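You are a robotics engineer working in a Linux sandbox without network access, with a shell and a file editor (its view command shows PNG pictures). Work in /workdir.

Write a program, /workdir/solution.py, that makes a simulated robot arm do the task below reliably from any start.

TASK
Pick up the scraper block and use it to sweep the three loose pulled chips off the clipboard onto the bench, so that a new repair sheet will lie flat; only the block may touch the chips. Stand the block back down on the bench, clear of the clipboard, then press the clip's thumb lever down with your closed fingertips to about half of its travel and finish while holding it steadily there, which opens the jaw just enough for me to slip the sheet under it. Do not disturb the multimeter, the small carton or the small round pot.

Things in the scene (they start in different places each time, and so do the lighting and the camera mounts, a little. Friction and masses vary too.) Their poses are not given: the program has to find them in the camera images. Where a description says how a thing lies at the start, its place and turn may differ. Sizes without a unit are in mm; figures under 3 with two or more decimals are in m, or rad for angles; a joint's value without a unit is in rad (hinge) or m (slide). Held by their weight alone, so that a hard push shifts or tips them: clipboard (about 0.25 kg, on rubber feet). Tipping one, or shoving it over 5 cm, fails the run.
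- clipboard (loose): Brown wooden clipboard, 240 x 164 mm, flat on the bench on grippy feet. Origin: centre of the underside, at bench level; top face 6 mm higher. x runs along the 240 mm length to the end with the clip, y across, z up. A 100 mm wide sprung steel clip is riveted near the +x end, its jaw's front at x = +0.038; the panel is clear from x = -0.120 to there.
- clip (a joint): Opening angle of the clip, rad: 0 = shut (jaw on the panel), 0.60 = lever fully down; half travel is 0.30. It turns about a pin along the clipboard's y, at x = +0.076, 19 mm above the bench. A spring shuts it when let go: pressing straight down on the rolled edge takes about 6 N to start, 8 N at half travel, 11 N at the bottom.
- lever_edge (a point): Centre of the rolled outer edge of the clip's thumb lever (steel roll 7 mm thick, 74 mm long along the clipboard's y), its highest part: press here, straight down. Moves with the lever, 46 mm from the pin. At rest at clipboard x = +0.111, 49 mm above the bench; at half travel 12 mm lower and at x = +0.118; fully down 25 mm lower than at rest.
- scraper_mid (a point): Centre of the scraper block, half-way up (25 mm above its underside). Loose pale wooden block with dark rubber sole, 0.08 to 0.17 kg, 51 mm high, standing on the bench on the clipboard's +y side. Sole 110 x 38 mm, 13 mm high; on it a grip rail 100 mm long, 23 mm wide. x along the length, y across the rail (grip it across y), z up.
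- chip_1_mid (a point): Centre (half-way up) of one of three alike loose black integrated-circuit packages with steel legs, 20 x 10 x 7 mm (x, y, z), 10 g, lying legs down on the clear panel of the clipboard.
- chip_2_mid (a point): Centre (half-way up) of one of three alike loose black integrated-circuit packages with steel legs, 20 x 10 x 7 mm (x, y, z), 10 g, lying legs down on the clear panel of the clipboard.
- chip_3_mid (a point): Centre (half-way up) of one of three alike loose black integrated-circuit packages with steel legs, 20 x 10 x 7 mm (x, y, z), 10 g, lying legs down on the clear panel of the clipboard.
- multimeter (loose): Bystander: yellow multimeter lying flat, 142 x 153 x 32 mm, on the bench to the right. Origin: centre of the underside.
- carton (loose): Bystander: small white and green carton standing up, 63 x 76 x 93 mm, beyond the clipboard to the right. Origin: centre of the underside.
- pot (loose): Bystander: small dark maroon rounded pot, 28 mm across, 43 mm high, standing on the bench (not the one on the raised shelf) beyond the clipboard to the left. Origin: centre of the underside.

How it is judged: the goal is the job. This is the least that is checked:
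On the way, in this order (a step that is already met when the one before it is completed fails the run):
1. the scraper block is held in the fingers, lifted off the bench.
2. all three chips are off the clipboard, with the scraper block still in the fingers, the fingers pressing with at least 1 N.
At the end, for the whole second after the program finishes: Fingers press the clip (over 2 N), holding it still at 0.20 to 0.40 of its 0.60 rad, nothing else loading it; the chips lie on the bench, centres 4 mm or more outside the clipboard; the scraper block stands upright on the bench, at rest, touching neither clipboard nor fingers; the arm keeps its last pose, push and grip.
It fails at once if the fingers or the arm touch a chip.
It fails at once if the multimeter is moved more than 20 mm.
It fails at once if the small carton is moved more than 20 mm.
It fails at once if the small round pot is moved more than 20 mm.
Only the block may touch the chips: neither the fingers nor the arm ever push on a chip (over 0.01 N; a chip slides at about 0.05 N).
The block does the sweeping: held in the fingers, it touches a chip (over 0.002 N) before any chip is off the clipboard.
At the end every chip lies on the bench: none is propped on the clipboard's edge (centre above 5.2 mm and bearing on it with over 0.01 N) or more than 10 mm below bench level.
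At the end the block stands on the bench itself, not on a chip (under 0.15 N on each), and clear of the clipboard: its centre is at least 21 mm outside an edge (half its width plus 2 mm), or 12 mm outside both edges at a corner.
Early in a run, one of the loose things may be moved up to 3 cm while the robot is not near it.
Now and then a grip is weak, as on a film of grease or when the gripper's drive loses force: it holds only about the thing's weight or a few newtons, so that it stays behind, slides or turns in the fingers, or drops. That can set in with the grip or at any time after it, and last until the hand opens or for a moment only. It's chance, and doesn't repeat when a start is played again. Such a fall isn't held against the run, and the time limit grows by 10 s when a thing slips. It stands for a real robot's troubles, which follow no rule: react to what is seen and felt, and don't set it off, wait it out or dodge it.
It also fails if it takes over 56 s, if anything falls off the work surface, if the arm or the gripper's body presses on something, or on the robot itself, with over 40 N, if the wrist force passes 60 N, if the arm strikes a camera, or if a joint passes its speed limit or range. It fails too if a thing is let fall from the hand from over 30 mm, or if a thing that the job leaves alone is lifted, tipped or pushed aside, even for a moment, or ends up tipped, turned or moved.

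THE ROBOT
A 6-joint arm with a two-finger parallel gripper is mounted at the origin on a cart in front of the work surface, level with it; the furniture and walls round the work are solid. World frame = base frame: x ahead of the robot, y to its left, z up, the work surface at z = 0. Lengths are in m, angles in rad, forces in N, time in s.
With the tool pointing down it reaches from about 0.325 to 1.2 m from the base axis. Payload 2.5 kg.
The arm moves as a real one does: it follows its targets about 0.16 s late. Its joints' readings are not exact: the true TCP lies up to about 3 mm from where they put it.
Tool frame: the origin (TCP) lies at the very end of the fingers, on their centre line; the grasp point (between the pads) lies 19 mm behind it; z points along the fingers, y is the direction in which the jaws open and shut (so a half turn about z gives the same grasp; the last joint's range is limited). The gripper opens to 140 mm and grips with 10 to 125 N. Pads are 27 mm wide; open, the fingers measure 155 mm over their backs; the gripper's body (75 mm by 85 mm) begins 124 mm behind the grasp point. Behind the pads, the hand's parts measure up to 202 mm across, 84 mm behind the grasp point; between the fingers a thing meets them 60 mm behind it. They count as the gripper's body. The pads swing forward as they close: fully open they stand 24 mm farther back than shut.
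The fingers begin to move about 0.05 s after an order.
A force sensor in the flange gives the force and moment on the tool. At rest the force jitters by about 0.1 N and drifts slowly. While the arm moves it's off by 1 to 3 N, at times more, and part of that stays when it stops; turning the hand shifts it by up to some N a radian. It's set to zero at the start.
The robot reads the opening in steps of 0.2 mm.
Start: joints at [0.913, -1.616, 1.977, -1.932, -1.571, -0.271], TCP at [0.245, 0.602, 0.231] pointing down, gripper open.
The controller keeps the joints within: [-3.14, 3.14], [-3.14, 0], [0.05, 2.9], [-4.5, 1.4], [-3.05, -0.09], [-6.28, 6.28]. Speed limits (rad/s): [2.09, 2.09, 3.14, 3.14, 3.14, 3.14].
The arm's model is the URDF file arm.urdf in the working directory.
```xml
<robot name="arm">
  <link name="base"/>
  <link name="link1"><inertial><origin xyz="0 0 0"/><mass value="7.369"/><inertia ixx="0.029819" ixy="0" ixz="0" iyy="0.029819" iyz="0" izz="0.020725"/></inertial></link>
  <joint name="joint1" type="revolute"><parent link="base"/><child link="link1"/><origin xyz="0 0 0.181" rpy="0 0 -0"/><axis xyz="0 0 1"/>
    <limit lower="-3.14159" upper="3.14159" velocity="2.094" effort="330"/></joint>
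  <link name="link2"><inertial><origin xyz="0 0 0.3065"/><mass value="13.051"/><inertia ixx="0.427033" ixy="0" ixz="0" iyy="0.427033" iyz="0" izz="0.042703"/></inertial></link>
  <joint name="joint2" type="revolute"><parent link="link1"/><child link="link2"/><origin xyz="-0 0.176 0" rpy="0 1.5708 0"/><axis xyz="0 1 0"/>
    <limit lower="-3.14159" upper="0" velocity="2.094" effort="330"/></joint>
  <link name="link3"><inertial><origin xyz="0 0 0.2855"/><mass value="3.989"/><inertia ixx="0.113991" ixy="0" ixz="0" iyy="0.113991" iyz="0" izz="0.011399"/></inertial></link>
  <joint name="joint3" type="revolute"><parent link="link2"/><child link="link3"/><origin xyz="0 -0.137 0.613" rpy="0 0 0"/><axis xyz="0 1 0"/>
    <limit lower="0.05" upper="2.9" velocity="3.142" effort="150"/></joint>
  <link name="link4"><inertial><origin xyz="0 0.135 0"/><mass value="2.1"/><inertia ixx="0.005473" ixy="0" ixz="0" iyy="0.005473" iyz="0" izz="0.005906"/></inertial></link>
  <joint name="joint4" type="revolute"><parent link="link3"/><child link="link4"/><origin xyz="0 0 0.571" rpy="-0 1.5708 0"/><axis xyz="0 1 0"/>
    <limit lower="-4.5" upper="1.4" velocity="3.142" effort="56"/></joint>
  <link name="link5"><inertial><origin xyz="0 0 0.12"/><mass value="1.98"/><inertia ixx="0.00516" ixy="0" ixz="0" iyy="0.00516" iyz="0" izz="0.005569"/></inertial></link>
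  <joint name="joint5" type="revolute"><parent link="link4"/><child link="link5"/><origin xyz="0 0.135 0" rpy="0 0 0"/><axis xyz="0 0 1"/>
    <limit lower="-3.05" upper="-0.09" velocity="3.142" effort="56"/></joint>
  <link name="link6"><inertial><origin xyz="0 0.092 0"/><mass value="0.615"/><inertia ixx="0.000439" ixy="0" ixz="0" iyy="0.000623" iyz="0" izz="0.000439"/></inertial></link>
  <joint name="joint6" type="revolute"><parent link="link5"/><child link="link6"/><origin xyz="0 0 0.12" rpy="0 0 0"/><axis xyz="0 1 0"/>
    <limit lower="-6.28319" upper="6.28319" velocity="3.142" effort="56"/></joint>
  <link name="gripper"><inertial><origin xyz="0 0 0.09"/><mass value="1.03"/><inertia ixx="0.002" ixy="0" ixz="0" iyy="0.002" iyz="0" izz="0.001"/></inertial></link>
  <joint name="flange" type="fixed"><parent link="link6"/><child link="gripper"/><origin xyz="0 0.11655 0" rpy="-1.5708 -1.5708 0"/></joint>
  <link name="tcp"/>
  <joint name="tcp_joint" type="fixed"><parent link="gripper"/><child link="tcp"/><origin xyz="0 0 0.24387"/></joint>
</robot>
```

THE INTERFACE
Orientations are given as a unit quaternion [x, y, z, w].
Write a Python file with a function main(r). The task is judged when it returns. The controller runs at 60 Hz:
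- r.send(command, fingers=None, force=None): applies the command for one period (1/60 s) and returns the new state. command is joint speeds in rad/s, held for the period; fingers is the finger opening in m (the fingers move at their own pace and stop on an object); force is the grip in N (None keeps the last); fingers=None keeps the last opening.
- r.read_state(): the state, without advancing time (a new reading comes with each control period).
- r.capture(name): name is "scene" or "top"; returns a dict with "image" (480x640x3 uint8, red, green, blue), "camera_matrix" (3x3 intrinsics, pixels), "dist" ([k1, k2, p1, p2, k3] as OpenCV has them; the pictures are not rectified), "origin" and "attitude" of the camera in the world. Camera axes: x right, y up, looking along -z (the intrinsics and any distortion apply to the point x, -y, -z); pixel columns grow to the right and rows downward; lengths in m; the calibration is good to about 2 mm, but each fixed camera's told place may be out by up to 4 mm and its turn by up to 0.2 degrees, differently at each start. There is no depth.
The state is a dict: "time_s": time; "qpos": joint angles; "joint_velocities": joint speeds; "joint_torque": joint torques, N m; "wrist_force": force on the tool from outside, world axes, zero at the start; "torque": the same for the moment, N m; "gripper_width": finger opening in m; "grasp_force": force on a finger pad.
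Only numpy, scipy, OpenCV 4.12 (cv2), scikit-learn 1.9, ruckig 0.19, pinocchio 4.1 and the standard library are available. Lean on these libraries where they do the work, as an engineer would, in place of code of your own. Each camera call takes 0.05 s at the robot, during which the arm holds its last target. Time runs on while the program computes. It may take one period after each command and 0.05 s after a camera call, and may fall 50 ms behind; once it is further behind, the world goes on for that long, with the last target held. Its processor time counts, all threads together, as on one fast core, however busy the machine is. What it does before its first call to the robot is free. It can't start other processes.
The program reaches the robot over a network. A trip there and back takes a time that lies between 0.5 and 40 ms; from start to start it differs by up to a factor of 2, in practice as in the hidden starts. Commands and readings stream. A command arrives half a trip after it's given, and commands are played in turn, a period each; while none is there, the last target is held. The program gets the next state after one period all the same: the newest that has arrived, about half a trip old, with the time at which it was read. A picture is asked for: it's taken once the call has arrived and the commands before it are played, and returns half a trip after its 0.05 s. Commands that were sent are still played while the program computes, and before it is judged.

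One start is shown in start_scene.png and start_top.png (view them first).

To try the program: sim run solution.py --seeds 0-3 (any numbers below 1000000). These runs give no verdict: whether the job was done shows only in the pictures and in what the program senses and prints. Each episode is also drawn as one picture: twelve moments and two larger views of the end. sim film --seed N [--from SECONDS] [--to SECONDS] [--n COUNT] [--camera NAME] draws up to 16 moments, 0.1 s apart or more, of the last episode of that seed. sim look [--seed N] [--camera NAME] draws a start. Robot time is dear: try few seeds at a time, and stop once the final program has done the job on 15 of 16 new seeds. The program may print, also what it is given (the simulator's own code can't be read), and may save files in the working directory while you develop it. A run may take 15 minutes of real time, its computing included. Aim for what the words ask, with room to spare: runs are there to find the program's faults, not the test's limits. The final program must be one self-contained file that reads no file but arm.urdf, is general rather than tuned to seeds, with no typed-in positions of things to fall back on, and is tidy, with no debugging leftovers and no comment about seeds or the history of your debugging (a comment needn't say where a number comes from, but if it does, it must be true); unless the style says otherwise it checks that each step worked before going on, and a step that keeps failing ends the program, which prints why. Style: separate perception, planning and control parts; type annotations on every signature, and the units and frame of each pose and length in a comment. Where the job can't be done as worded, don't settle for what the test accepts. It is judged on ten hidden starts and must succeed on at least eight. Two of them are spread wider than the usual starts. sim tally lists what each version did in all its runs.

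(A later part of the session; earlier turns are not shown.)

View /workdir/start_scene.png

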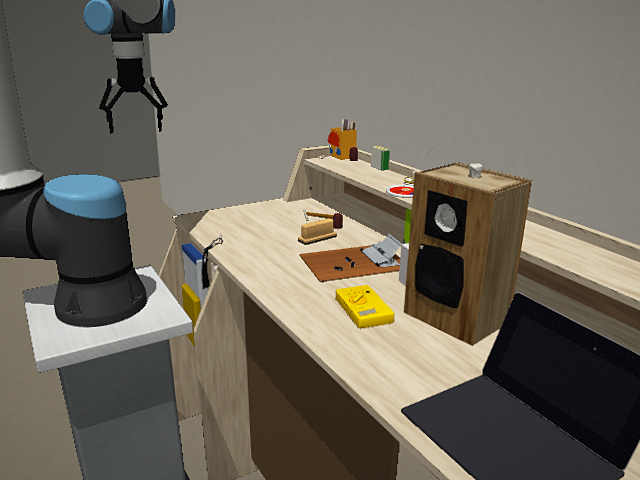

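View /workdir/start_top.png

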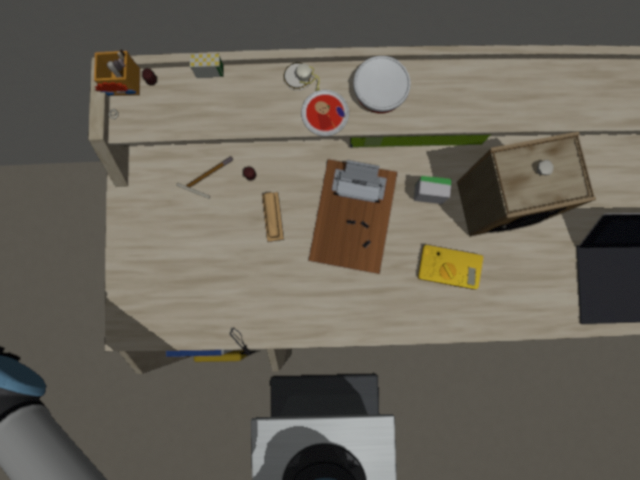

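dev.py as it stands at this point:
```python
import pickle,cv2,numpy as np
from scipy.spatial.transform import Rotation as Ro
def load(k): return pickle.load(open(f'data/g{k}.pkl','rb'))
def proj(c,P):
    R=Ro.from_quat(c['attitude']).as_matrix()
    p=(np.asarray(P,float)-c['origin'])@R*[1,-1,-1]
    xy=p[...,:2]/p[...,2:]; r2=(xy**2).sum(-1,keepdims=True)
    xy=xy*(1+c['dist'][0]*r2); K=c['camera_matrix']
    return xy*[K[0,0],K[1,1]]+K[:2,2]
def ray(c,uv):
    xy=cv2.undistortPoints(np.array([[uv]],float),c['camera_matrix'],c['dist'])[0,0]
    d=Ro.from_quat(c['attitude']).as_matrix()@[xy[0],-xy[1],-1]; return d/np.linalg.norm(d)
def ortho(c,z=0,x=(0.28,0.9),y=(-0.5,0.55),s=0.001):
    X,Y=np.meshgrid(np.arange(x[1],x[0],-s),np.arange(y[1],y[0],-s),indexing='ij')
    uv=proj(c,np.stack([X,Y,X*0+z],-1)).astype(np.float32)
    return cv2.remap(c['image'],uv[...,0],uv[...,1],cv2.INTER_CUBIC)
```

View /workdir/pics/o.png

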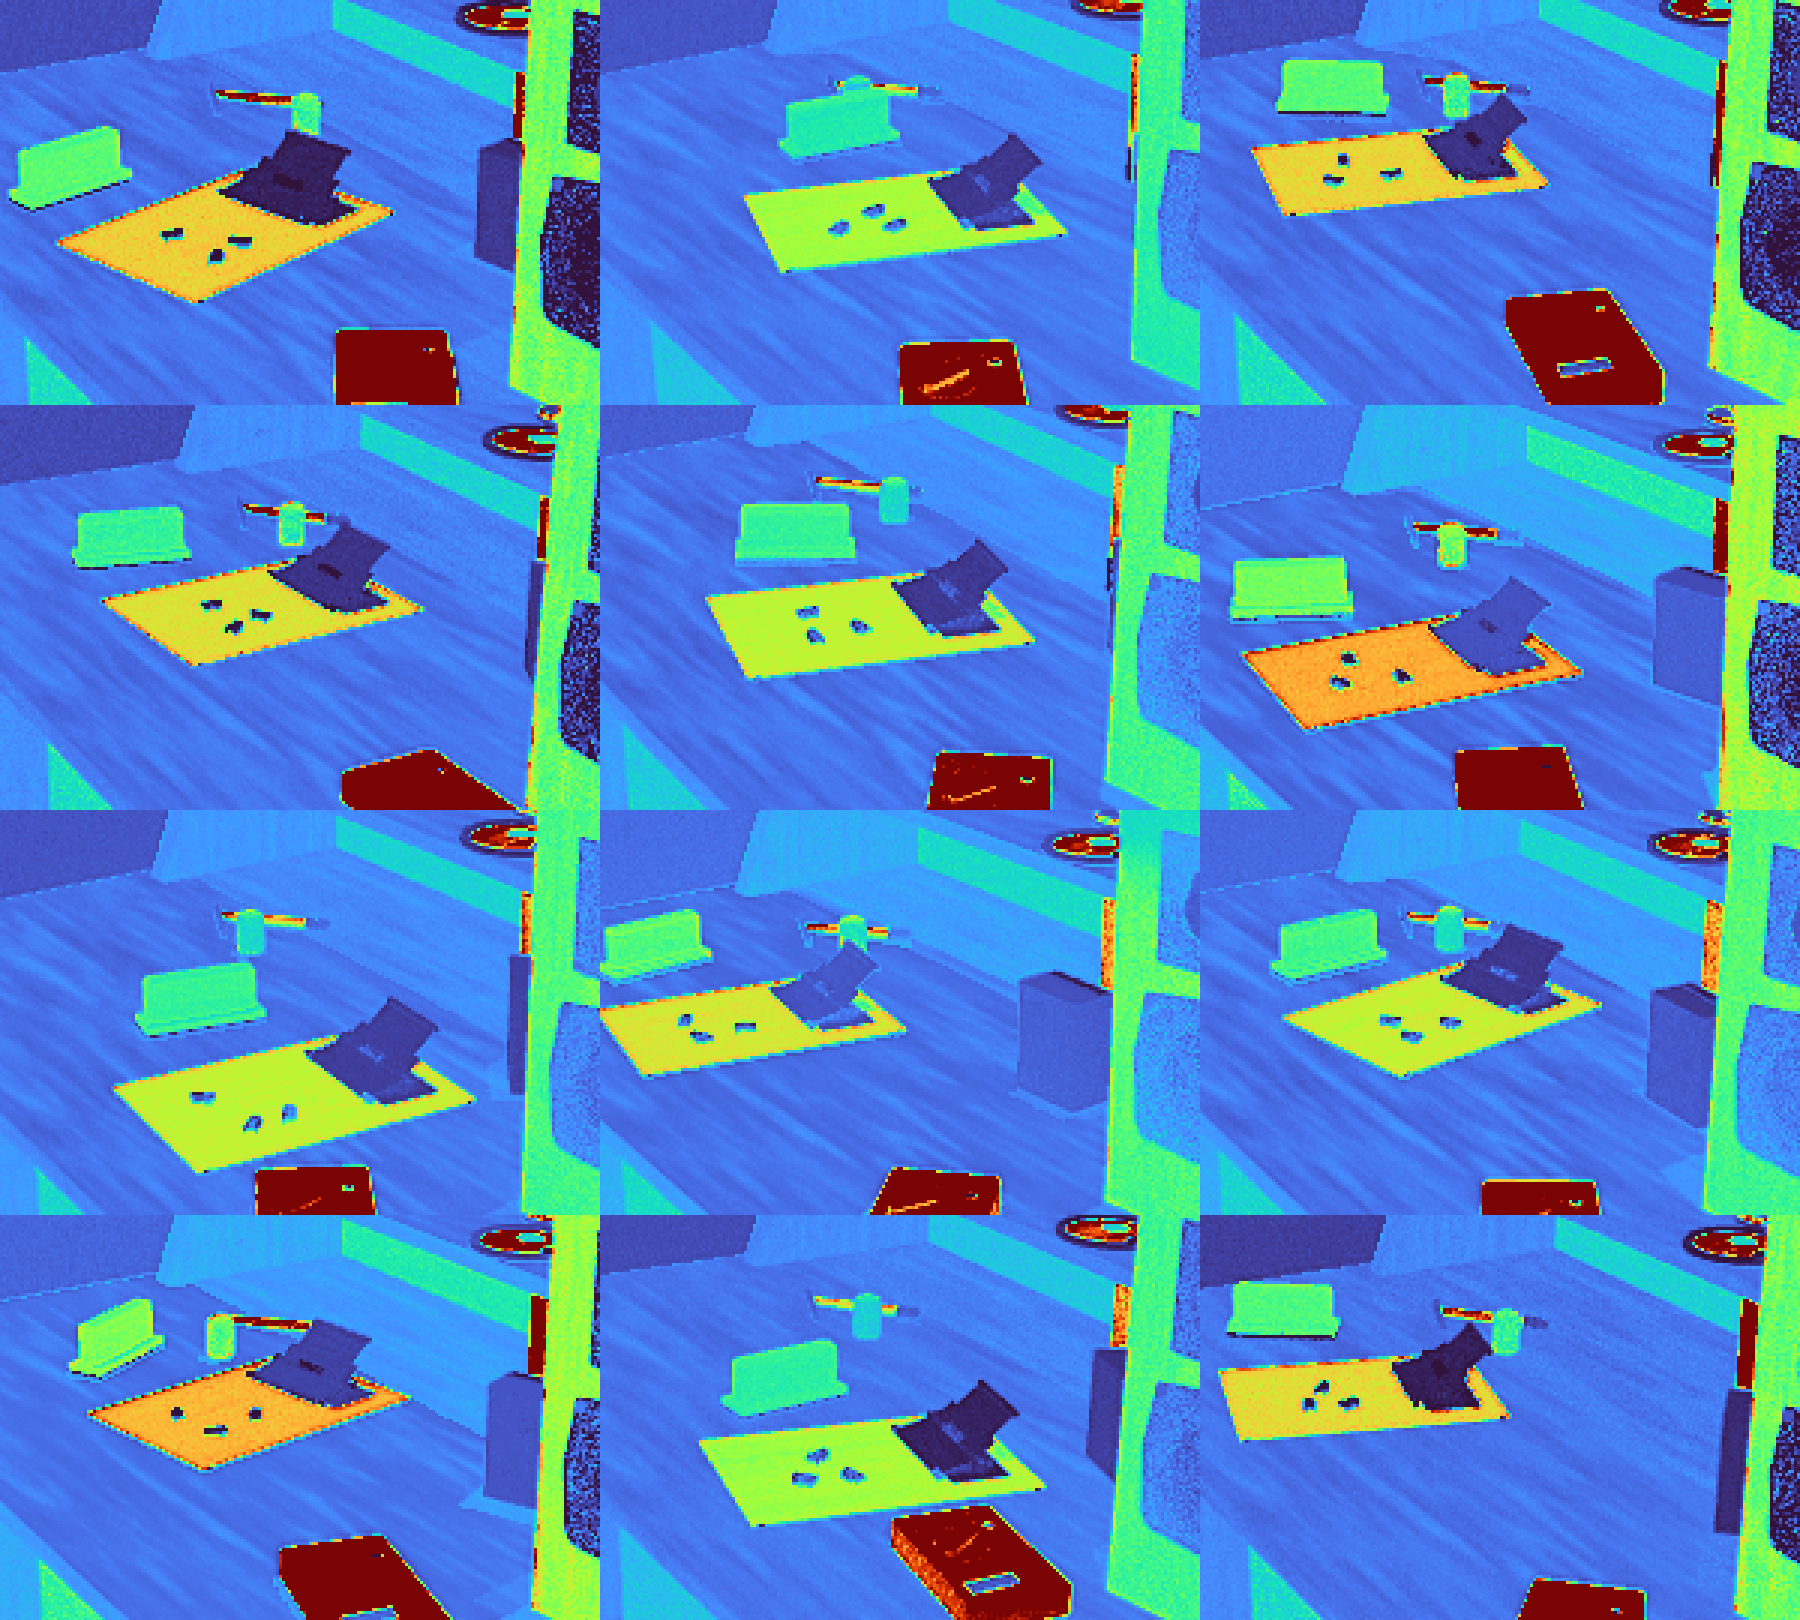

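```bash
cd /workdir; mkdir -p src; cat > src/a_head.py <<'E'
"""Sweep three chips off a clipboard with the scraper block, then hold the clip half open.

Units are m, rad, N and s throughout, except where pixels are named. The world frame is
the robot's base frame (x ahead, y left, z up, bench at z = 0). The board frame and the
block frame have their origins at the centre of the thing's underside, x along its length.
"""
from __future__ import annotations

from collections import deque
from dataclasses import dataclass
from itertools import product
from typing import Any, Callable, Sequence

import cv2
import numpy as np
import pinocchio as pin
from ruckig import InputParameter, Ruckig, Synchronization, Trajectory
from scipy.optimize import minimize
from scipy.spatial import cKDTree
from scipy.spatial.transform import Rotation

cv2.setNumThreads(1)
Array = np.ndarray

# ======================================================================================
# Geometry of the things
# ======================================================================================

BOARD_HALF_X, BOARD_HALF_Y, BOARD_TOP = 0.120, 0.082, 0.006  # m, board frame
JAW_X, CLIP_HALF_Y = 0.038, 0.050  # m, board frame: front of the jaw, half its width
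PIN_X, PIN_Z = 0.076, 0.019  # m, board frame: the clip's hinge
LEVER_X, LEVER_Z = 0.111, 0.049  # m, board frame: centre of the lever's roll at rest
LEVER_HALF_Y, ROLL_RADIUS = 0.037, 0.0035  # m
HALF_TRAVEL = 0.30  # rad, clip angle to hold

SOLE_HALF_X, SOLE_HALF_Y, SOLE_TOP = 0.055, 0.019, 0.013  # m, block frame
RAIL_HALF_X, RAIL_HALF_Y, RAIL_TOP = 0.050, 0.0115, 0.051  # m, block frame
RUBBER_TOP = 0.004  # m, block frame: the wood begins here
CHIP_RADIUS, CHIP_HEIGHT = 0.0112, 0.007  # m; the radius is half the diagonal
PAD_HALF_X, FINGER_THICKNESS = 0.0135, 0.012  # m, tool frame


class Failure(Exception):
    """The job cannot go on."""


class Setback(Exception):
    """A step did not work, but may after letting go and looking again."""


@dataclass(frozen=True)
class Pose:
    """Pose of an upright frame in the world: origin x, y, z (m) and yaw (rad)."""

    x: float
    y: float
    z: float
    yaw: float

    @property
    def origin(self) -> Array:
        """Origin, m, world."""
        return np.array([self.x, self.y, self.z])

    @property
    def axes(self) -> Array:
        """Rotation from this frame to the world."""
        c, s = np.cos(self.yaw), np.sin(self.yaw)
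        return np.array([[c, -s, 0.0], [s, c, 0.0], [0.0, 0.0, 1.0]])

    def to_world(self, points: Array) -> Array:
        """Points (..., 3), m, from this frame to the world."""
        return points @ self.axes.T + self.origin

    def to_local(self, points: Array) -> Array:
        """Points (..., 3), m, from the world to this frame."""
        return (points - self.origin) @ self.axes

    def shifted(self, dx: float = 0.0, dy: float = 0.0, dz: float = 0.0, turn: float = 0.0) -> Pose:
        """This pose moved along its own axes (m) and turned (rad)."""
        x, y, z = self.to_world(np.array([dx, dy, dz]))
        return Pose(x, y, z, self.yaw + turn)

    def at_height(self, z: float) -> Pose:
        """This pose at world height z (m)."""
        return Pose(self.x, self.y, z, self.yaw)

    def __str__(self) -> str:
        return f"({self.x:.4f}, {self.y:.4f}, {self.z:.4f}) m, yaw {self.yaw:.3f} rad"


def box(half_x: float, half_y: float, bottom: float, top: float) -> Array:
    """Corners (8, 3), m, of a box centred on its frame's z axis."""
    return np.array(list(product((-half_x, half_x), (-half_y, half_y), (bottom, top))))


def outside(points: Array, half_x: float, half_y: float) -> Array:
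    """Distance (m) of points (..., 3) outside a rectangle centred in their frame; negative inside."""
    excess = np.abs(points[..., :2]) - (half_x, half_y)
    return np.linalg.norm(np.maximum(excess, 0.0), axis=-1) + np.minimum(excess.max(axis=-1), 0.0)


def nearest_half_turn(yaw: float, reference: float) -> float:
    """The yaw (rad) equal to `yaw` up to half turns that lies nearest to `reference`."""
    return reference + (yaw - reference + np.pi / 2) % np.pi - np.pi / 2


E
cat > src/b_perc.py <<'E'
# ======================================================================================
# Perception
#
# Things are told apart by "warmth", log(red / blue), which shadows hardly change. It is
# scaled so that the bench is 0 and the clipboard 1; the block then lies about half-way,
# the steel clip and the chips at or below 0 and the multimeter far above 1. Poses come
# from fitting each thing's projected outline to the pixels of its warmth.
# ======================================================================================

SEARCH_X, SEARCH_Y = (0.30, 0.78), (-0.46, 0.48)  # m, world: the area that is searched
BLOCK_WARMTH = 0.57
SUBPIXELS = 3

# An outline is painted from convex solids in turn: (corners in m, whether it adds or hides).
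Outline = list[tuple[Array, bool]]

BOARD_SOLID = box(BOARD_HALF_X, BOARD_HALF_Y, BOARD_TOP / 2, BOARD_TOP)
JAW_SOLID = box(0.022, CLIP_HALF_Y, BOARD_TOP, BOARD_TOP + 0.006) + (JAW_X + 0.022, 0.0, 0.0)
LEVER_SOLID = np.array([(x, y, z) for y in (-LEVER_HALF_Y, LEVER_HALF_Y) for x, z in (
    (JAW_X, BOARD_TOP), (LEVER_X - 0.01, BOARD_TOP), (PIN_X, PIN_Z), (LEVER_X, LEVER_Z))])
SOLE_SOLID = box(SOLE_HALF_X, SOLE_HALF_Y, RUBBER_TOP, SOLE_TOP)
RAIL_SOLID = np.vstack([box(RAIL_HALF_X, RAIL_HALF_Y, SOLE_TOP, RAIL_TOP - 0.004),
                        box(RAIL_HALF_X - 0.003, RAIL_HALF_Y - 0.004, SOLE_TOP, RAIL_TOP)])


class Camera:
    """A fixed camera: its calibration and its latest picture."""

    def __init__(self, robot: Any, name: str) -> None:
        self._robot, self._name = robot, name
        shot = robot.capture(name)
        self.origin = np.array(shot["origin"], float)  # m, world
        self._axes = Rotation.from_quat(shot["attitude"]).as_matrix() * (1, -1, -1)  # OpenCV's, in world
        self._matrix, self._dist = np.array(shot["camera_matrix"]), np.array(shot["dist"])
        self._bench_level, self._board_level = 0.0, 1.0
        self._keep(shot["image"])
        self._bench_level = float(np.median(self.sample(self.warmth, search_grid(0.01, 0.0))))
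        self.warmth -= self._bench_level

    def _keep(self, image: Array) -> None:
        logs = np.log(image.astype(np.float32) + 8.0)
        self.warmth = (logs[..., 0] - logs[..., 2] - self._bench_level) / self._board_level
        self.redness = logs[..., 0] - logs[..., 1]

    def shoot(self) -> None:
        """Take a new picture."""
        self._keep(self._robot.capture(self._name)["image"])

    def learn_board_warmth(self, board: Pose) -> None:
        """Scale warmth so that the clear panel of the board (world pose) reads 1."""
        panel = board.to_world(grid((-0.10, 0.02), (-0.06, 0.06), 0.004, BOARD_TOP))
        level = float(np.median(self.sample(self.warmth, panel)))
        if level < 0.2:
            raise Failure(f"the {self._name} camera does not show the clipboard's colour")
        self._board_level *= level
        self.warmth /= level

    def correct(self, seen: Array, true: Array) -> None:
        """Turn the calibration so that what appeared at `seen` appears at `true` (m, world)."""
        turn, _ = Rotation.align_vectors([true - self.origin], [seen - self.origin])
        self._axes = turn.as_matrix() @ self._axes

    def project(self, points: Array) -> Array:
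        """Pixels (..., 2) of points (..., 3), m, world."""
        local = (points - self.origin) @ self._axes
        x, y = local[..., 0] / local[..., 2], local[..., 1] / local[..., 2]
        k1, k2, p1, p2, k3 = self._dist
        r2 = x * x + y * y
        radial = 1 + r2 * (k1 + r2 * (k2 + r2 * k3))
        bent = np.stack([x * radial + 2 * p1 * x * y + p2 * (r2 + 2 * x * x),
                         y * radial + 2 * p2 * x * y + p1 * (r2 + 2 * y * y)], axis=-1)
        return bent * np.diag(self._matrix)[:2] + self._matrix[:2, 2]

    def sample(self, channel: Array, points: Array) -> Array:
        """Values of a picture channel on a grid of points (rows, columns, 3), m, world."""
        pixels = self.project(points).astype(np.float32)
        return cv2.remap(channel, pixels, None, cv2.INTER_LINEAR, borderMode=cv2.BORDER_REPLICATE)


def grid(xs: tuple[float, float], ys: tuple[float, float], step: float, z: float) -> Array:
    """Level grid of points (rows along x, columns along y, 3), m."""
    x, y = np.meshgrid(np.arange(xs[0], xs[1] + step / 2, step),
                       np.arange(ys[0], ys[1] + step / 2, step), indexing="ij")
    return np.stack([x, y, np.full_like(x, z)], axis=-1)


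def search_grid(step: float, z: float) -> Array:
    """Grid over the searched area at height z; m, world."""
    return grid(SEARCH_X, SEARCH_Y, step, z)


def like_board(warmth: Array) -> Array:
    """+1 for the clipboard's colour, -1 for other colours."""
    return np.clip(np.minimum((warmth - 0.5) / 0.3, (1.7 - warmth) / 0.2), -1, 1)


def like_block(warmth: Array) -> Array:
    """+1 for the block's colour, -1 for other colours."""
    return np.clip(np.minimum(warmth - BLOCK_WARMTH / 2, (1 + BLOCK_WARMTH) / 2 - warmth) / 0.15, -1, 1)


def board_outline(board: Pose) -> Outline:
    """The wood of the clipboard that the clip leaves in view; m, world."""
    return [(board.to_world(BOARD_SOLID), True), (board.to_world(JAW_SOLID), False),
            (board.to_world(LEVER_SOLID), False)]


def block_outline(block: Pose, pitch: float = 0.0) -> Outline:
    """The wood of the block, pitched (rad) about the middle of its rail; m, world."""
    c, s = np.cos(pitch), np.sin(pitch)
    tilt = np.array([[c, 0.0, s], [0.0, 1.0, 0.0], [-s, 0.0, c]])
    pivot = np.array([0.0, 0.0, (SOLE_TOP + RAIL_TOP) / 2])
    return [(block.to_world((solid - pivot) @ tilt.T + pivot), True) for solid in (SOLE_SOLID, RAIL_SOLID)]


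def fit_outline(camera: Camera, likeness: Callable[[Array], Array], outline: Callable[[Array], Outline],
                steps: Sequence[float]) -> tuple[Array, float]:
    """Parameters, searched from zero in the given steps, that lay an outline best on its colour.

    Also returns the mean likeness inside the fitted outline: near 1 for a good fit.
    """
    count = len(steps)
    pixels = camera.project(np.vstack([solid for solid, _ in outline(np.zeros(count))]))
    corner = np.floor(pixels.min(axis=0)) - 22
    size = ((np.ceil(pixels.max(axis=0)) + 22 - corner) * SUBPIXELS).astype(int)
    zoom = np.column_stack([np.eye(2), -corner]) * SUBPIXELS
    score = likeness(cv2.warpAffine(camera.warmth, zoom, tuple(map(int, size))))
    mask = np.zeros(score.shape, np.uint8)

    def paint(scaled: Array) -> float:
        mask[:] = 0
        for solid, adds in outline(scaled * steps):
            corners = np.rint((camera.project(solid) - corner) * SUBPIXELS * 16).astype(np.int32)
            cv2.fillConvexPoly(mask, cv2.convexHull(corners), int(adds), cv2.LINE_8, 4)
        return -cv2.mean(score, mask)[0] * cv2.countNonZero(mask)

    best = np.zeros(count)
    for span in (1.0, -0.3):
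        simplex = best + span * np.vstack([np.zeros(count), np.eye(count)])
        best = minimize(paint, best, method="Nelder-Mead", options={
            "initial_simplex": simplex, "xatol": 0.03, "fatol": np.inf, "maxfev": 130}).x
    return best * steps, -paint(best) / max(cv2.countNonZero(mask), 1)


def best_placement(score: Array, points: Array, template: Callable[[Array], Array], reach: float,
                   yaws: Array) -> Pose:
    """World pose, on the bench, at which a template best matches a score sampled at `points`.

    The template gives a weight for points of its own frame up to `reach` (m) from its origin.
    """
    step = points[1, 0, 0] - points[0, 0, 0]
    reach = step * round(reach / step)
    around = grid((-reach, reach), (-reach, reach), step, 0.0)
    responses = np.array([
        cv2.filter2D(score, -1, template(Pose(0, 0, 0, yaw).to_local(around)).astype(np.float32),
                     borderType=cv2.BORDER_REPLICATE) for yaw in yaws])
    turn, row, column = np.unravel_index(responses.argmax(), responses.shape)
    return Pose(points[row, column, 0], points[row, column, 1], 0.0, float(yaws[turn]))


def search_board(top: Camera) -> Pose:
    """Rough world pose of the clipboard: a reddish rectangle with a grey clip at one end."""
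    def template(local: Array) -> Array:
        distance = outside(local, BOARD_HALF_X, BOARD_HALF_Y)
        clip = (local[..., 0] > JAW_X) & (np.abs(local[..., 1]) < CLIP_HALF_Y)
        return np.where((distance < 0) & ~clip, 1.0, -1.0 * (distance < 0.024))

    points = search_grid(0.008, BOARD_TOP)
    redness = top.sample(top.redness, points)
    score = np.clip(redness - np.median(redness), 0.0, 0.35)
    return best_placement(score, points, template, 0.17, np.radians(np.arange(-180, 180, 8)))


def refine_board(camera: Camera, guess: Pose) -> Pose:
    """World pose of the clipboard, from a guess within a few centimetres."""
    def pose(p: Array) -> Pose:
        return guess.shifted(p[0], p[1], turn=p[2])

    found, quality = fit_outline(camera, like_board, lambda p: board_outline(pose(p)), (0.01, 0.01, 0.07))
    if quality < 0.4:
        raise Setback(f"the clipboard is not seen clearly (match {quality:.2f})")
    return pose(found)


def refine_block(camera: Camera, guess: Pose) -> tuple[Pose, float]:
    """World pose of the standing block, from a guess within a few centimetres, and the match."""
    def pose(p: Array) -> Pose:
        return guess.shifted(p[0], p[1], turn=p[2])

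    found, quality = fit_outline(camera, like_block, lambda p: block_outline(pose(p)), (0.01, 0.01, 0.12))
    return pose(found), quality


def search_block(top: Camera) -> Pose:
    """Rough world pose of the block: a lone bar of its colour and size."""
    def template(local: Array) -> Array:
        distance = outside(local, SOLE_HALF_X, SOLE_HALF_Y)
        return np.where(distance < 0, 1.0, -0.7 * ((distance > 0.005) & (distance < 0.021)))

    points = search_grid(0.004, RAIL_TOP / 2)
    score = np.maximum(like_block(top.sample(top.warmth, points)), 0.0)
    return best_placement(score, points, template, 0.08, np.radians(np.arange(-90, 90, 10)))


def find_chips(camera: Camera, board: Pose, hidden: Outline) -> Array:
    """Points (n, 3), m, board frame, covering the chips on the clear panel.

    Whatever the solids of `hidden` (m, world) cover in the picture is left out.
    """
    step, border = 0.002, 0.005
    local = grid((-BOARD_HALF_X + border, JAW_X - border), (-BOARD_HALF_Y + border, BOARD_HALF_Y - border),
                 step, BOARD_TOP + CHIP_HEIGHT / 2)
    points = board.to_world(local)
    cool = (camera.sample(camera.warmth, points) < 0.6) & ~covered(camera, hidden, points)
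    count, labels, stats, _ = cv2.connectedComponentsWithStats(cool.astype(np.uint8))
    large = [k for k in range(1, count) if stats[k, cv2.CC_STAT_AREA] * step ** 2 > 40e-6]
    return local[np.isin(labels, large)]


def covered(camera: Camera, outline: Outline, points: Array) -> Array:
    """Which of a grid of points (m, world) lie on or close beside the solids in the picture."""
    mask = np.zeros(camera.warmth.shape, np.uint8)
    for solid, _ in outline:
        cv2.fillConvexPoly(mask, cv2.convexHull(np.rint(camera.project(solid)).astype(np.int32)), 1)
    return camera.sample(cv2.dilate(mask, np.ones((7, 7), np.uint8)), points) > 0


def find_obstacles(top: Camera, board: Pose, block: Pose) -> Array:
    """Points (n, 3), m, world, on whatever stands on the bench besides the clipboard and the block."""
    points = search_grid(0.003, 0.02)
    warmth = top.sample(top.warmth, points)
    coloured = ((warmth > 0.35) | (warmth < -0.25)) & ~covered(top, board_outline(board) + block_outline(block), points)
    return points[cv2.morphologyEx(coloured.astype(np.uint8), cv2.MORPH_OPEN, np.ones((3, 3), np.uint8)) > 0]


E
cat src/a_head.py src/b_perc.py > sol_p.py
cat > t1.py <<'E'
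from dev import load
from sol_p import *
import time,glob
class Fake:
    def __init__(s,k): s.d=load(k)
    def capture(s,n): return s.d[n]
def draw(cam,im,outs,pts,box,f):
    x0,x1,y0,y1=box
    o=cv2.resize(im[y0:y1,x0:x1,::-1],None,fx=f,fy=f,interpolation=cv2.INTER_CUBIC)
    T=lambda P:((cam.project(P)-[x0,y0]+.5)*f-.5).round().astype(np.int32)
    for s,a in outs: cv2.polylines(o,[cv2.convexHull(T(s))],True,(0,255,0) if a else (255,0,0))
    for p in T(pts): cv2.circle(o,tuple(map(int,p)),0,(255,0,255))
    return o
if __name__=='__main__':
  A=[];B=[]
  for k in range(12):
    r=Fake(k); t=time.process_time(); T=[]
    def tick():
        global t
        n=time.process_time(); T.append(round((n-t)*1000)); t=n
    top,sc=Camera(r,'top'),Camera(r,'scene');tick()
    b=search_board(top);tick(); top.learn_board_warmth(b); sc.learn_board_warmth(b)
    b=refine_board(top,b);tick(); bs=refine_board(sc,b);tick()
    k0=search_block(top);tick(); kb,q=refine_block(top,k0);tick()
    sc.correct(bs.origin,b.origin)
    ks,qs=refine_block(sc,kb);tick()
    ch=find_chips(top,b,block_outline(kb)); cs=find_chips(sc,b,block_outline(kb)); ob=find_obstacles(top,b,kb);tick()
    print(k,b,'dS',np.round(b.to_local(bs.origin)[:2]*1e3,1),round(bs.yaw-b.yaw,3),'blk',np.round(b.to_local(kb.origin)[:2]*1e3),round(kb.yaw-b.yaw,2),'dS',np.round(kb.to_local(ks.origin)[:2]*1e3,1),round(ks.yaw-kb.yaw,3),round(q,2),round(qs,2),T)
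    print('    chips',len(ch),(ch.min(0)*1e3).round()[:2],(ch.max(0)*1e3).round()[:2],len(cs),(cs.min(0)*1e3).round()[:2],(cs.max(0)*1e3).round()[:2])
    outs=board_outline(b)
    A.append(draw(top,r.d['top']['image'],outs+block_outline(kb),np.vstack([b.to_world(ch),ob]),(160,500,120,340),1.75))
    B.append(draw(sc,r.d['scene']['image'],outs+block_outline(ks),b.to_world(cs),(225,425,190,310),3))
  for n,L in (('o',A),('b',B)): cv2.imwrite(f'pics/{n}.png',np.vstack([np.hstack(L[i:i+3]) for i in range(0,12,3)]))
E
python t1.py
```

View /workdir/pics/o.png

View /workdir/pics/b.png

```text
0 (0.5146, -0.0063, 0.0000) m, yaw 0.274 rad dS [ 1.4 -6.3] -0.004 blk [-35. 162.] -0.08 dS [3.1 4.9] 0.103 0.8 0.83 [13, 54, 29, 26, 60, 17, 17, 9]
    chips 114 [-69. -51.] [-19.  19.] 432 [-115.  -55.] [33. 77.]
1 (0.5529, -0.0374, 0.0000) m, yaw -0.295 rad dS [-0.2  4.1] -0.003 blk [-11. 181.] 0.19 dS [3.9 7.1] 0.107 0.79 0.85 [8, 53, 36, 19, 59, 19, 20, 9]
    chips 129 [-67. -41.] [-7.  7.] 548 [-115.  -47.] [33. 77.]
2 (0.5399, 0.0965, 0.0000) m, yaw -0.249 rad dS [-5.8  1.6] 0.003 blk [-21. 174.] -0.35 dS [-1.1  9.7] -0.019 0.81 0.83 [10, 54, 37, 21, 56, 22, 20, 11]
    chips 127 [-73. -39.] [-5. 21.] 544 [-115.  -45.] [33. 77.]
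3 (0.5631, 0.0508, 0.0000) m, yaw 0.053 rad dS [-4.8 -2. ] 0.01 blk [-46. 162.] -0.27 dS [1.7 2.1] 0.024 0.81 0.8 [6, 46, 33, 26, 55, 20, 18, 10]
    chips 160 [-65. -49.] [-15.  15.] 594 [-115.  -57.] [33. 77.]
4 (0.5380, -0.0310, 0.0000) m, yaw -0.249 rad dS [-0.9 -1.2] -0.004 blk [-20. 160.] -0.26 dS [-0.5  5. ] -0.017 0.81 0.81 [9, 48, 38, 25, 55, 20, 20, 11]
    chips 102 [-57. -41.] [-9. 19.] 508 [-115.  -47.] [33. 77.]
5 (0.4967, -0.0093, 0.0000) m, yaw -0.129 rad dS [-1.3 -2.3] -0.002 blk [-49. 160.] -0.38 dS [0.3 2.9] 0.047 0.77 0.82 [9, 48, 36, 28, 73, 27, 22, 16]
    chips 142 [-75. -43.] [-15.  27.] 539 [-115.  -49.] [33. 77.]
6 (0.5142, -0.1058, 0.0000) m, yaw -0.073 rad dS [-0.2  4.7] -0.003 blk [ -2. 171.] -0.14 dS [1.8 3.1] 0.082 0.77 0.81 [9, 71, 42, 30, 75, 24, 22, 16]
    chips 110 [-79. -49.] [-21.  23.] 421 [-115.  -53.] [33. 77.]
7 (0.5031, 0.0963, 0.0000) m, yaw -0.165 rad dS [-3.  -4.8] -0.012 blk [-37. 180.] 0.25 dS [1.5 2.1] 0.115 0.79 0.78 [11, 60, 39, 29, 86, 23, 19, 13]
    chips 139 [-63. -45.] [-5. 17.] 582 [-115.  -49.] [33. 77.]
8 (0.5758, 0.0524, 0.0000) m, yaw 0.172 rad dS [ 3.4 -0.1] 0.005 blk [ -8. 160.] -0.1 dS [0.5 1.6] 0.128 0.78 0.81 [18, 61, 39, 30, 78, 23, 24, 12]
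    chips 130 [-75. -43.] [-17.  11.] 533 [-115.  -49.] [33. 77.]
9 (0.5796, 0.0764, 0.0000) m, yaw 0.163 rad dS [-2.7  9.4] 0.006 blk [-15. 181.] 0.34 dS [5.9 3.5] 0.063 0.78 0.83 [10, 76, 42, 27, 75, 20, 18, 12]
    chips 140 [-79. -43.] [-13.  23.] 451 [-115.  -49.] [33. 77.]
10 (0.5107, -0.0850, 0.0000) m, yaw -0.211 rad dS [3.2 5.2] -0.001 blk [-25. 150.] 0.28 dS [3.3 4.5] 0.086 0.83 0.77 [14, 70, 44, 29, 72, 23, 17, 14]
    chips 118 [-71. -39.] [-19.  19.] 514 [-115.  -43.] [33. 77.]
11 (0.4935, 0.1309, 0.0000) m, yaw -0.278 rad dS [ 0.4 -6.5] -0.007 blk [-42. 183.] -0.31 dS [-1.6  7.2] 0.113 0.83 0.81 [11, 65, 44, 34, 77, 22, 24, 14]
    chips 131 [-57. -43.] [-9. 13.] 543 [-115.  -49.] [33. 77.]
```

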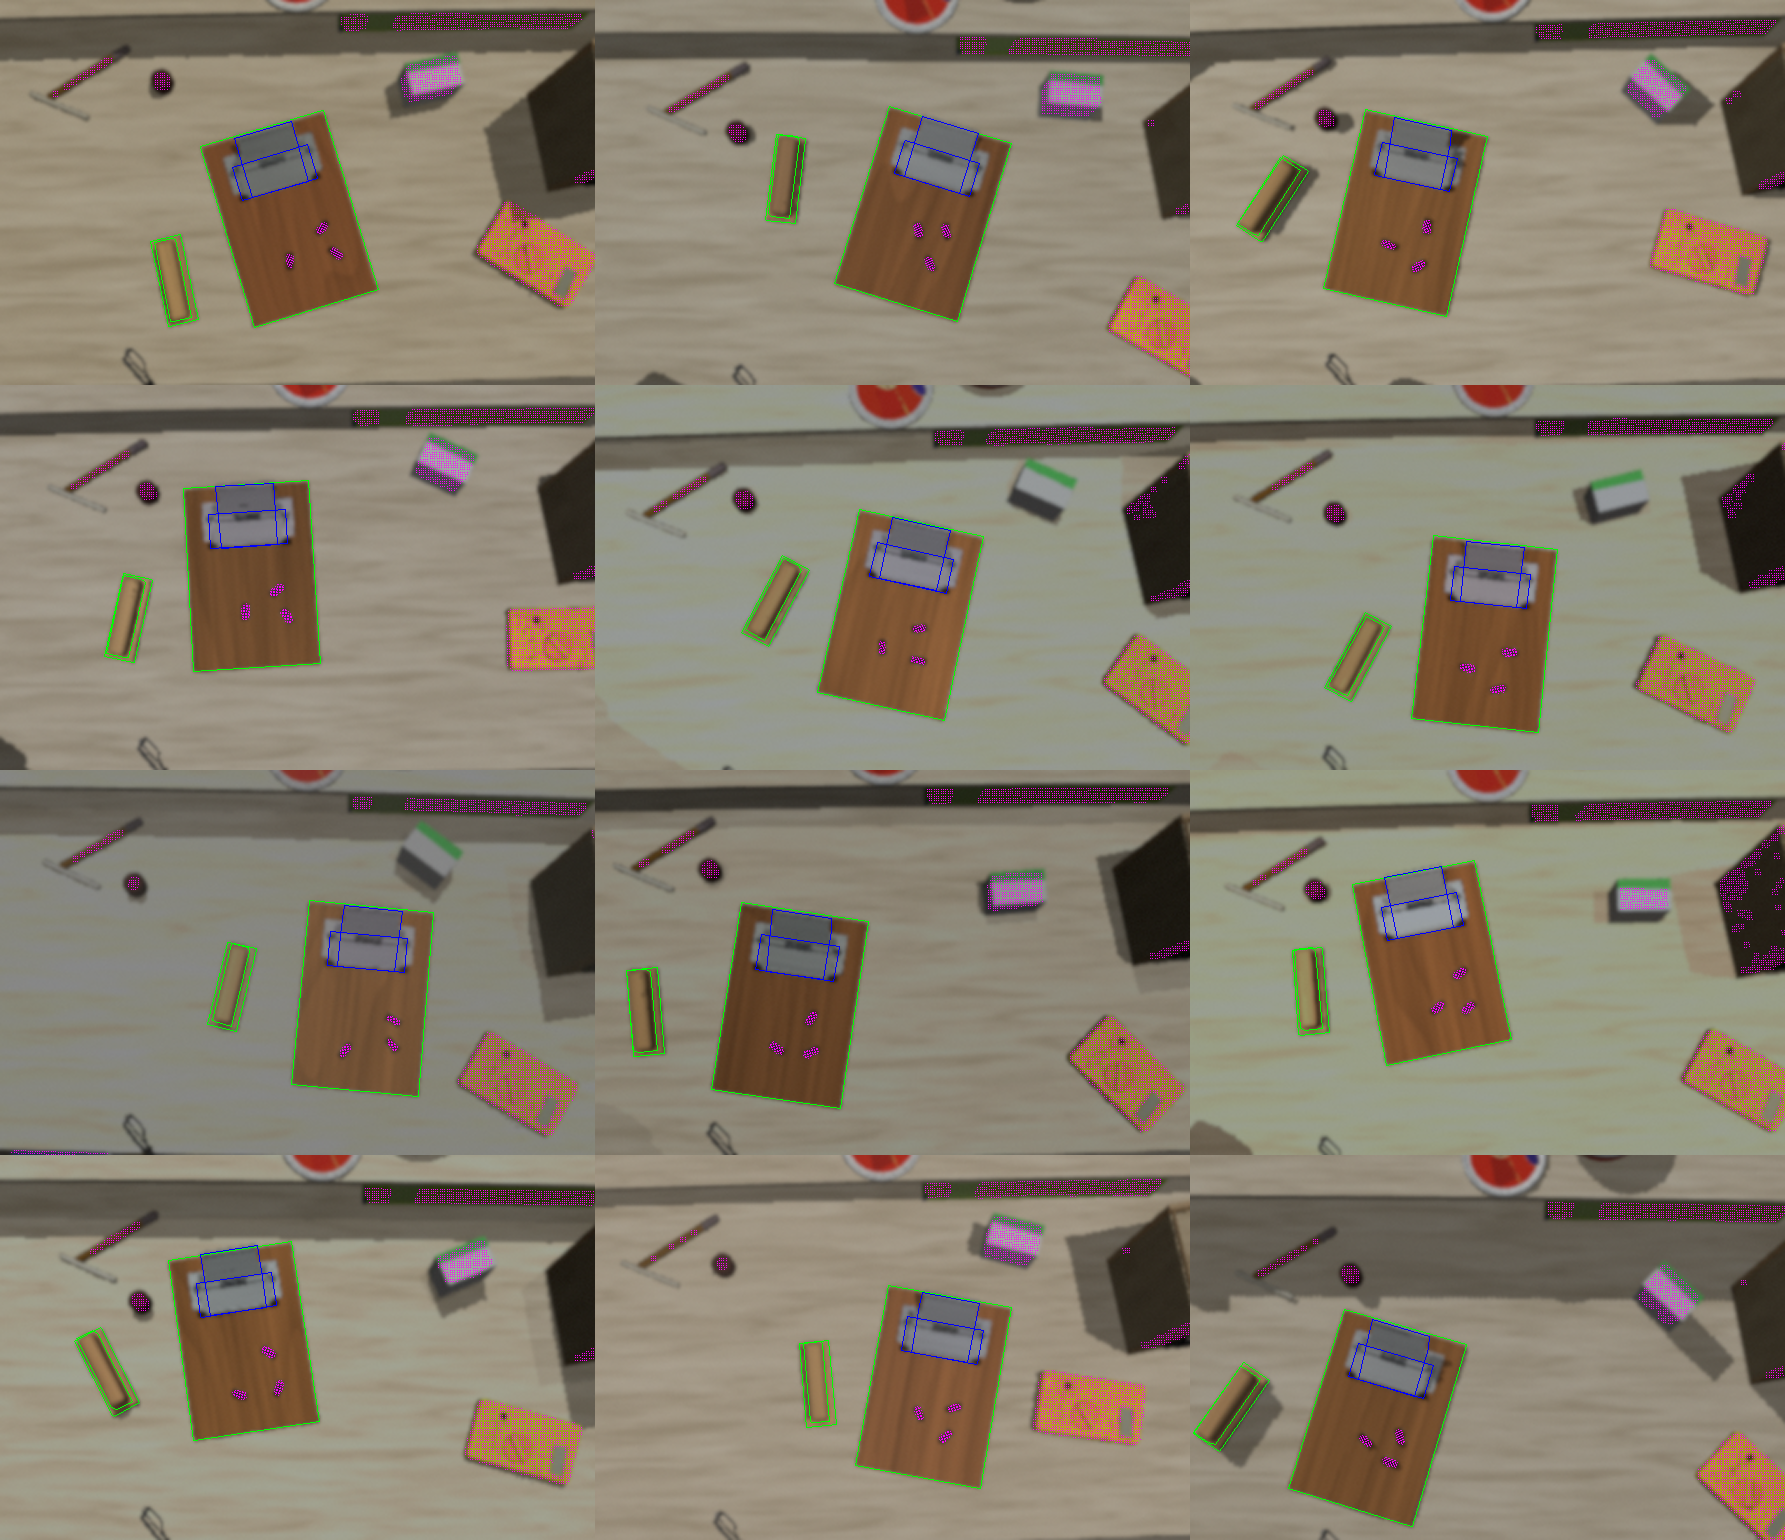

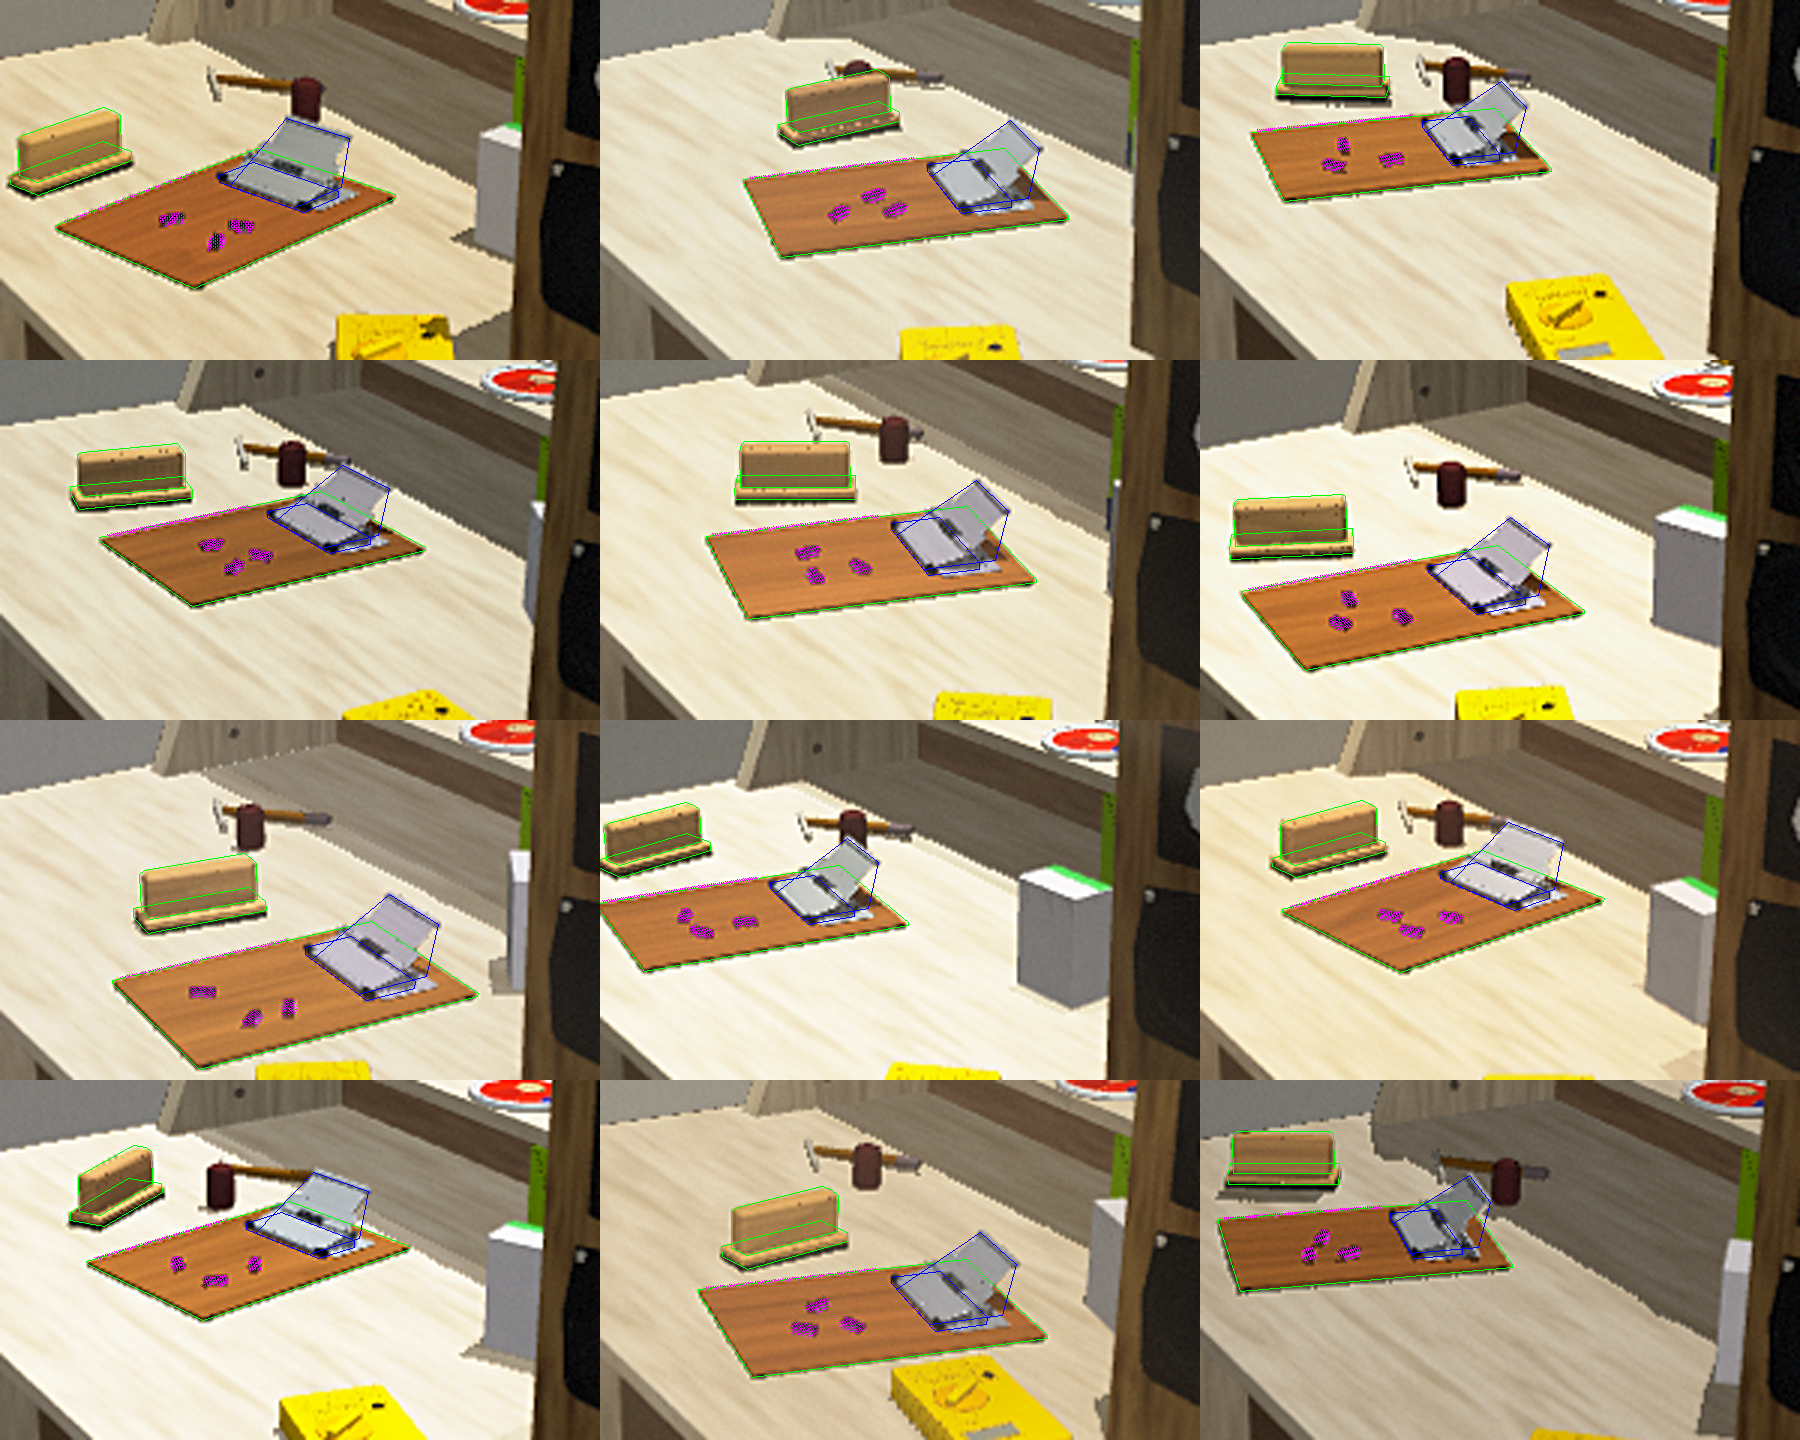

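```bash
cd /workdir; cat > t2.py <<'E'
from t1 import *
import sol_p as S
for blur in (0,0.6):
  res=[]
  for k in range(12):
    r=Fake(k)
    if blur: r.d['scene']['image']=cv2.GaussianBlur(r.d['scene']['image'].astype(np.float32),(0,0),blur)
    top,sc=Camera(r,'top'),Camera(r,'scene')
    b=search_board(top); top.learn_board_warmth(b); sc.learn_board_warmth(b)
    b=refine_board(top,b); bs=refine_board(sc,b); kb,q=refine_block(top,search_block(top)); sc.correct(bs.origin,b.origin)
    def ol(p):
        P=kb.shifted(p[0]); 
        return [(P.to_world(box(.055+p[4],.019,.004+p[1],.013)),True),(P.to_world(np.vstack([box(.05+p[3],.0115,.013,.047+p[2]),box(.047+p[3],.0075,.013,.051+p[2])])),True)]
    f,q=fit_outline(sc,like_block,ol,[.002]*5)
    lv=[np.median(c.sample(c.warmth,kb.to_world(grid((-.04,.04),(-.004,.004),.002,.04)))) for c in (top,sc)]
    res.append([*f*1e3,q,*lv])
  print(np.round(res,2)); print(np.mean(res,0).round(2))
E
python t2.py
```

```text
[[-0.54  4.11  0.65 -3.52 -0.25  0.95  0.57  0.58]
 [ 0.39  3.47  0.93 -3.07 -1.    0.94  0.57  0.54]
 [-0.08  4.4   0.52 -1.34 -0.81  0.96  0.59  0.57]
 [ 0.73  2.51 -1.65 -1.46 -1.61  0.96  0.55  0.53]
 [-0.85  3.22 -0.49 -1.05 -0.74  0.93  0.6   0.58]
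 [ 0.66  2.81 -1.05 -1.01 -1.6   0.96  0.55  0.56]
 [ 1.36  2.77 -0.98 -2.29 -1.33  0.96  0.51  0.59]
 [ 0.55  2.47 -0.06 -3.01 -0.94  0.87  0.61  0.62]
 [-0.72  2.84 -0.79 -3.2  -0.33  0.91  0.42  0.63]
 [ 1.23  3.59  0.15 -4.18 -0.24  0.92  0.58  0.6 ]
 [ 0.08  3.68  0.54 -3.02 -1.05  0.88  0.63  0.63]
 [-0.96  3.73 -0.22 -2.12 -1.4   0.95  0.59  0.57]]
[ 0.15  3.3  -0.2  -2.44 -0.94  0.93  0.57  0.58]
[[-1.44  2.88  0.23 -4.34 -1.05  0.95  0.57  0.58]
 [ 0.16  2.87  0.79 -3.35 -1.13  0.95  0.57  0.54]
 [-0.82  3.21  0.31 -2.02 -1.22  0.96  0.59  0.57]
 [-0.63  1.14 -2.35 -2.5  -2.08  0.95  0.55  0.53]
 [-1.12  2.4  -0.8  -1.37 -1.    0.96  0.6   0.59]
 [-0.49  1.41 -1.7  -1.86 -1.9   0.95  0.55  0.55]
 [ 1.54  1.8  -1.11 -2.66 -1.74  0.96  0.51  0.59]
 [ 0.47  1.7  -0.42 -4.08 -1.16  0.92  0.61  0.63]
 [-1.24  1.66 -1.02 -4.49 -2.09  0.95  0.42  0.63]
 [-1.28  3.19  0.58 -4.84  1.34  0.93  0.58  0.6 ]
 [ 0.09  2.94  0.3  -3.54 -1.07  0.92  0.63  0.63]
 [-0.33  2.7  -0.36 -1.89 -1.88  0.96  0.59  0.58]]
[-0.42  2.33 -0.46 -3.08 -1.25  0.95  0.57  0.59]
```

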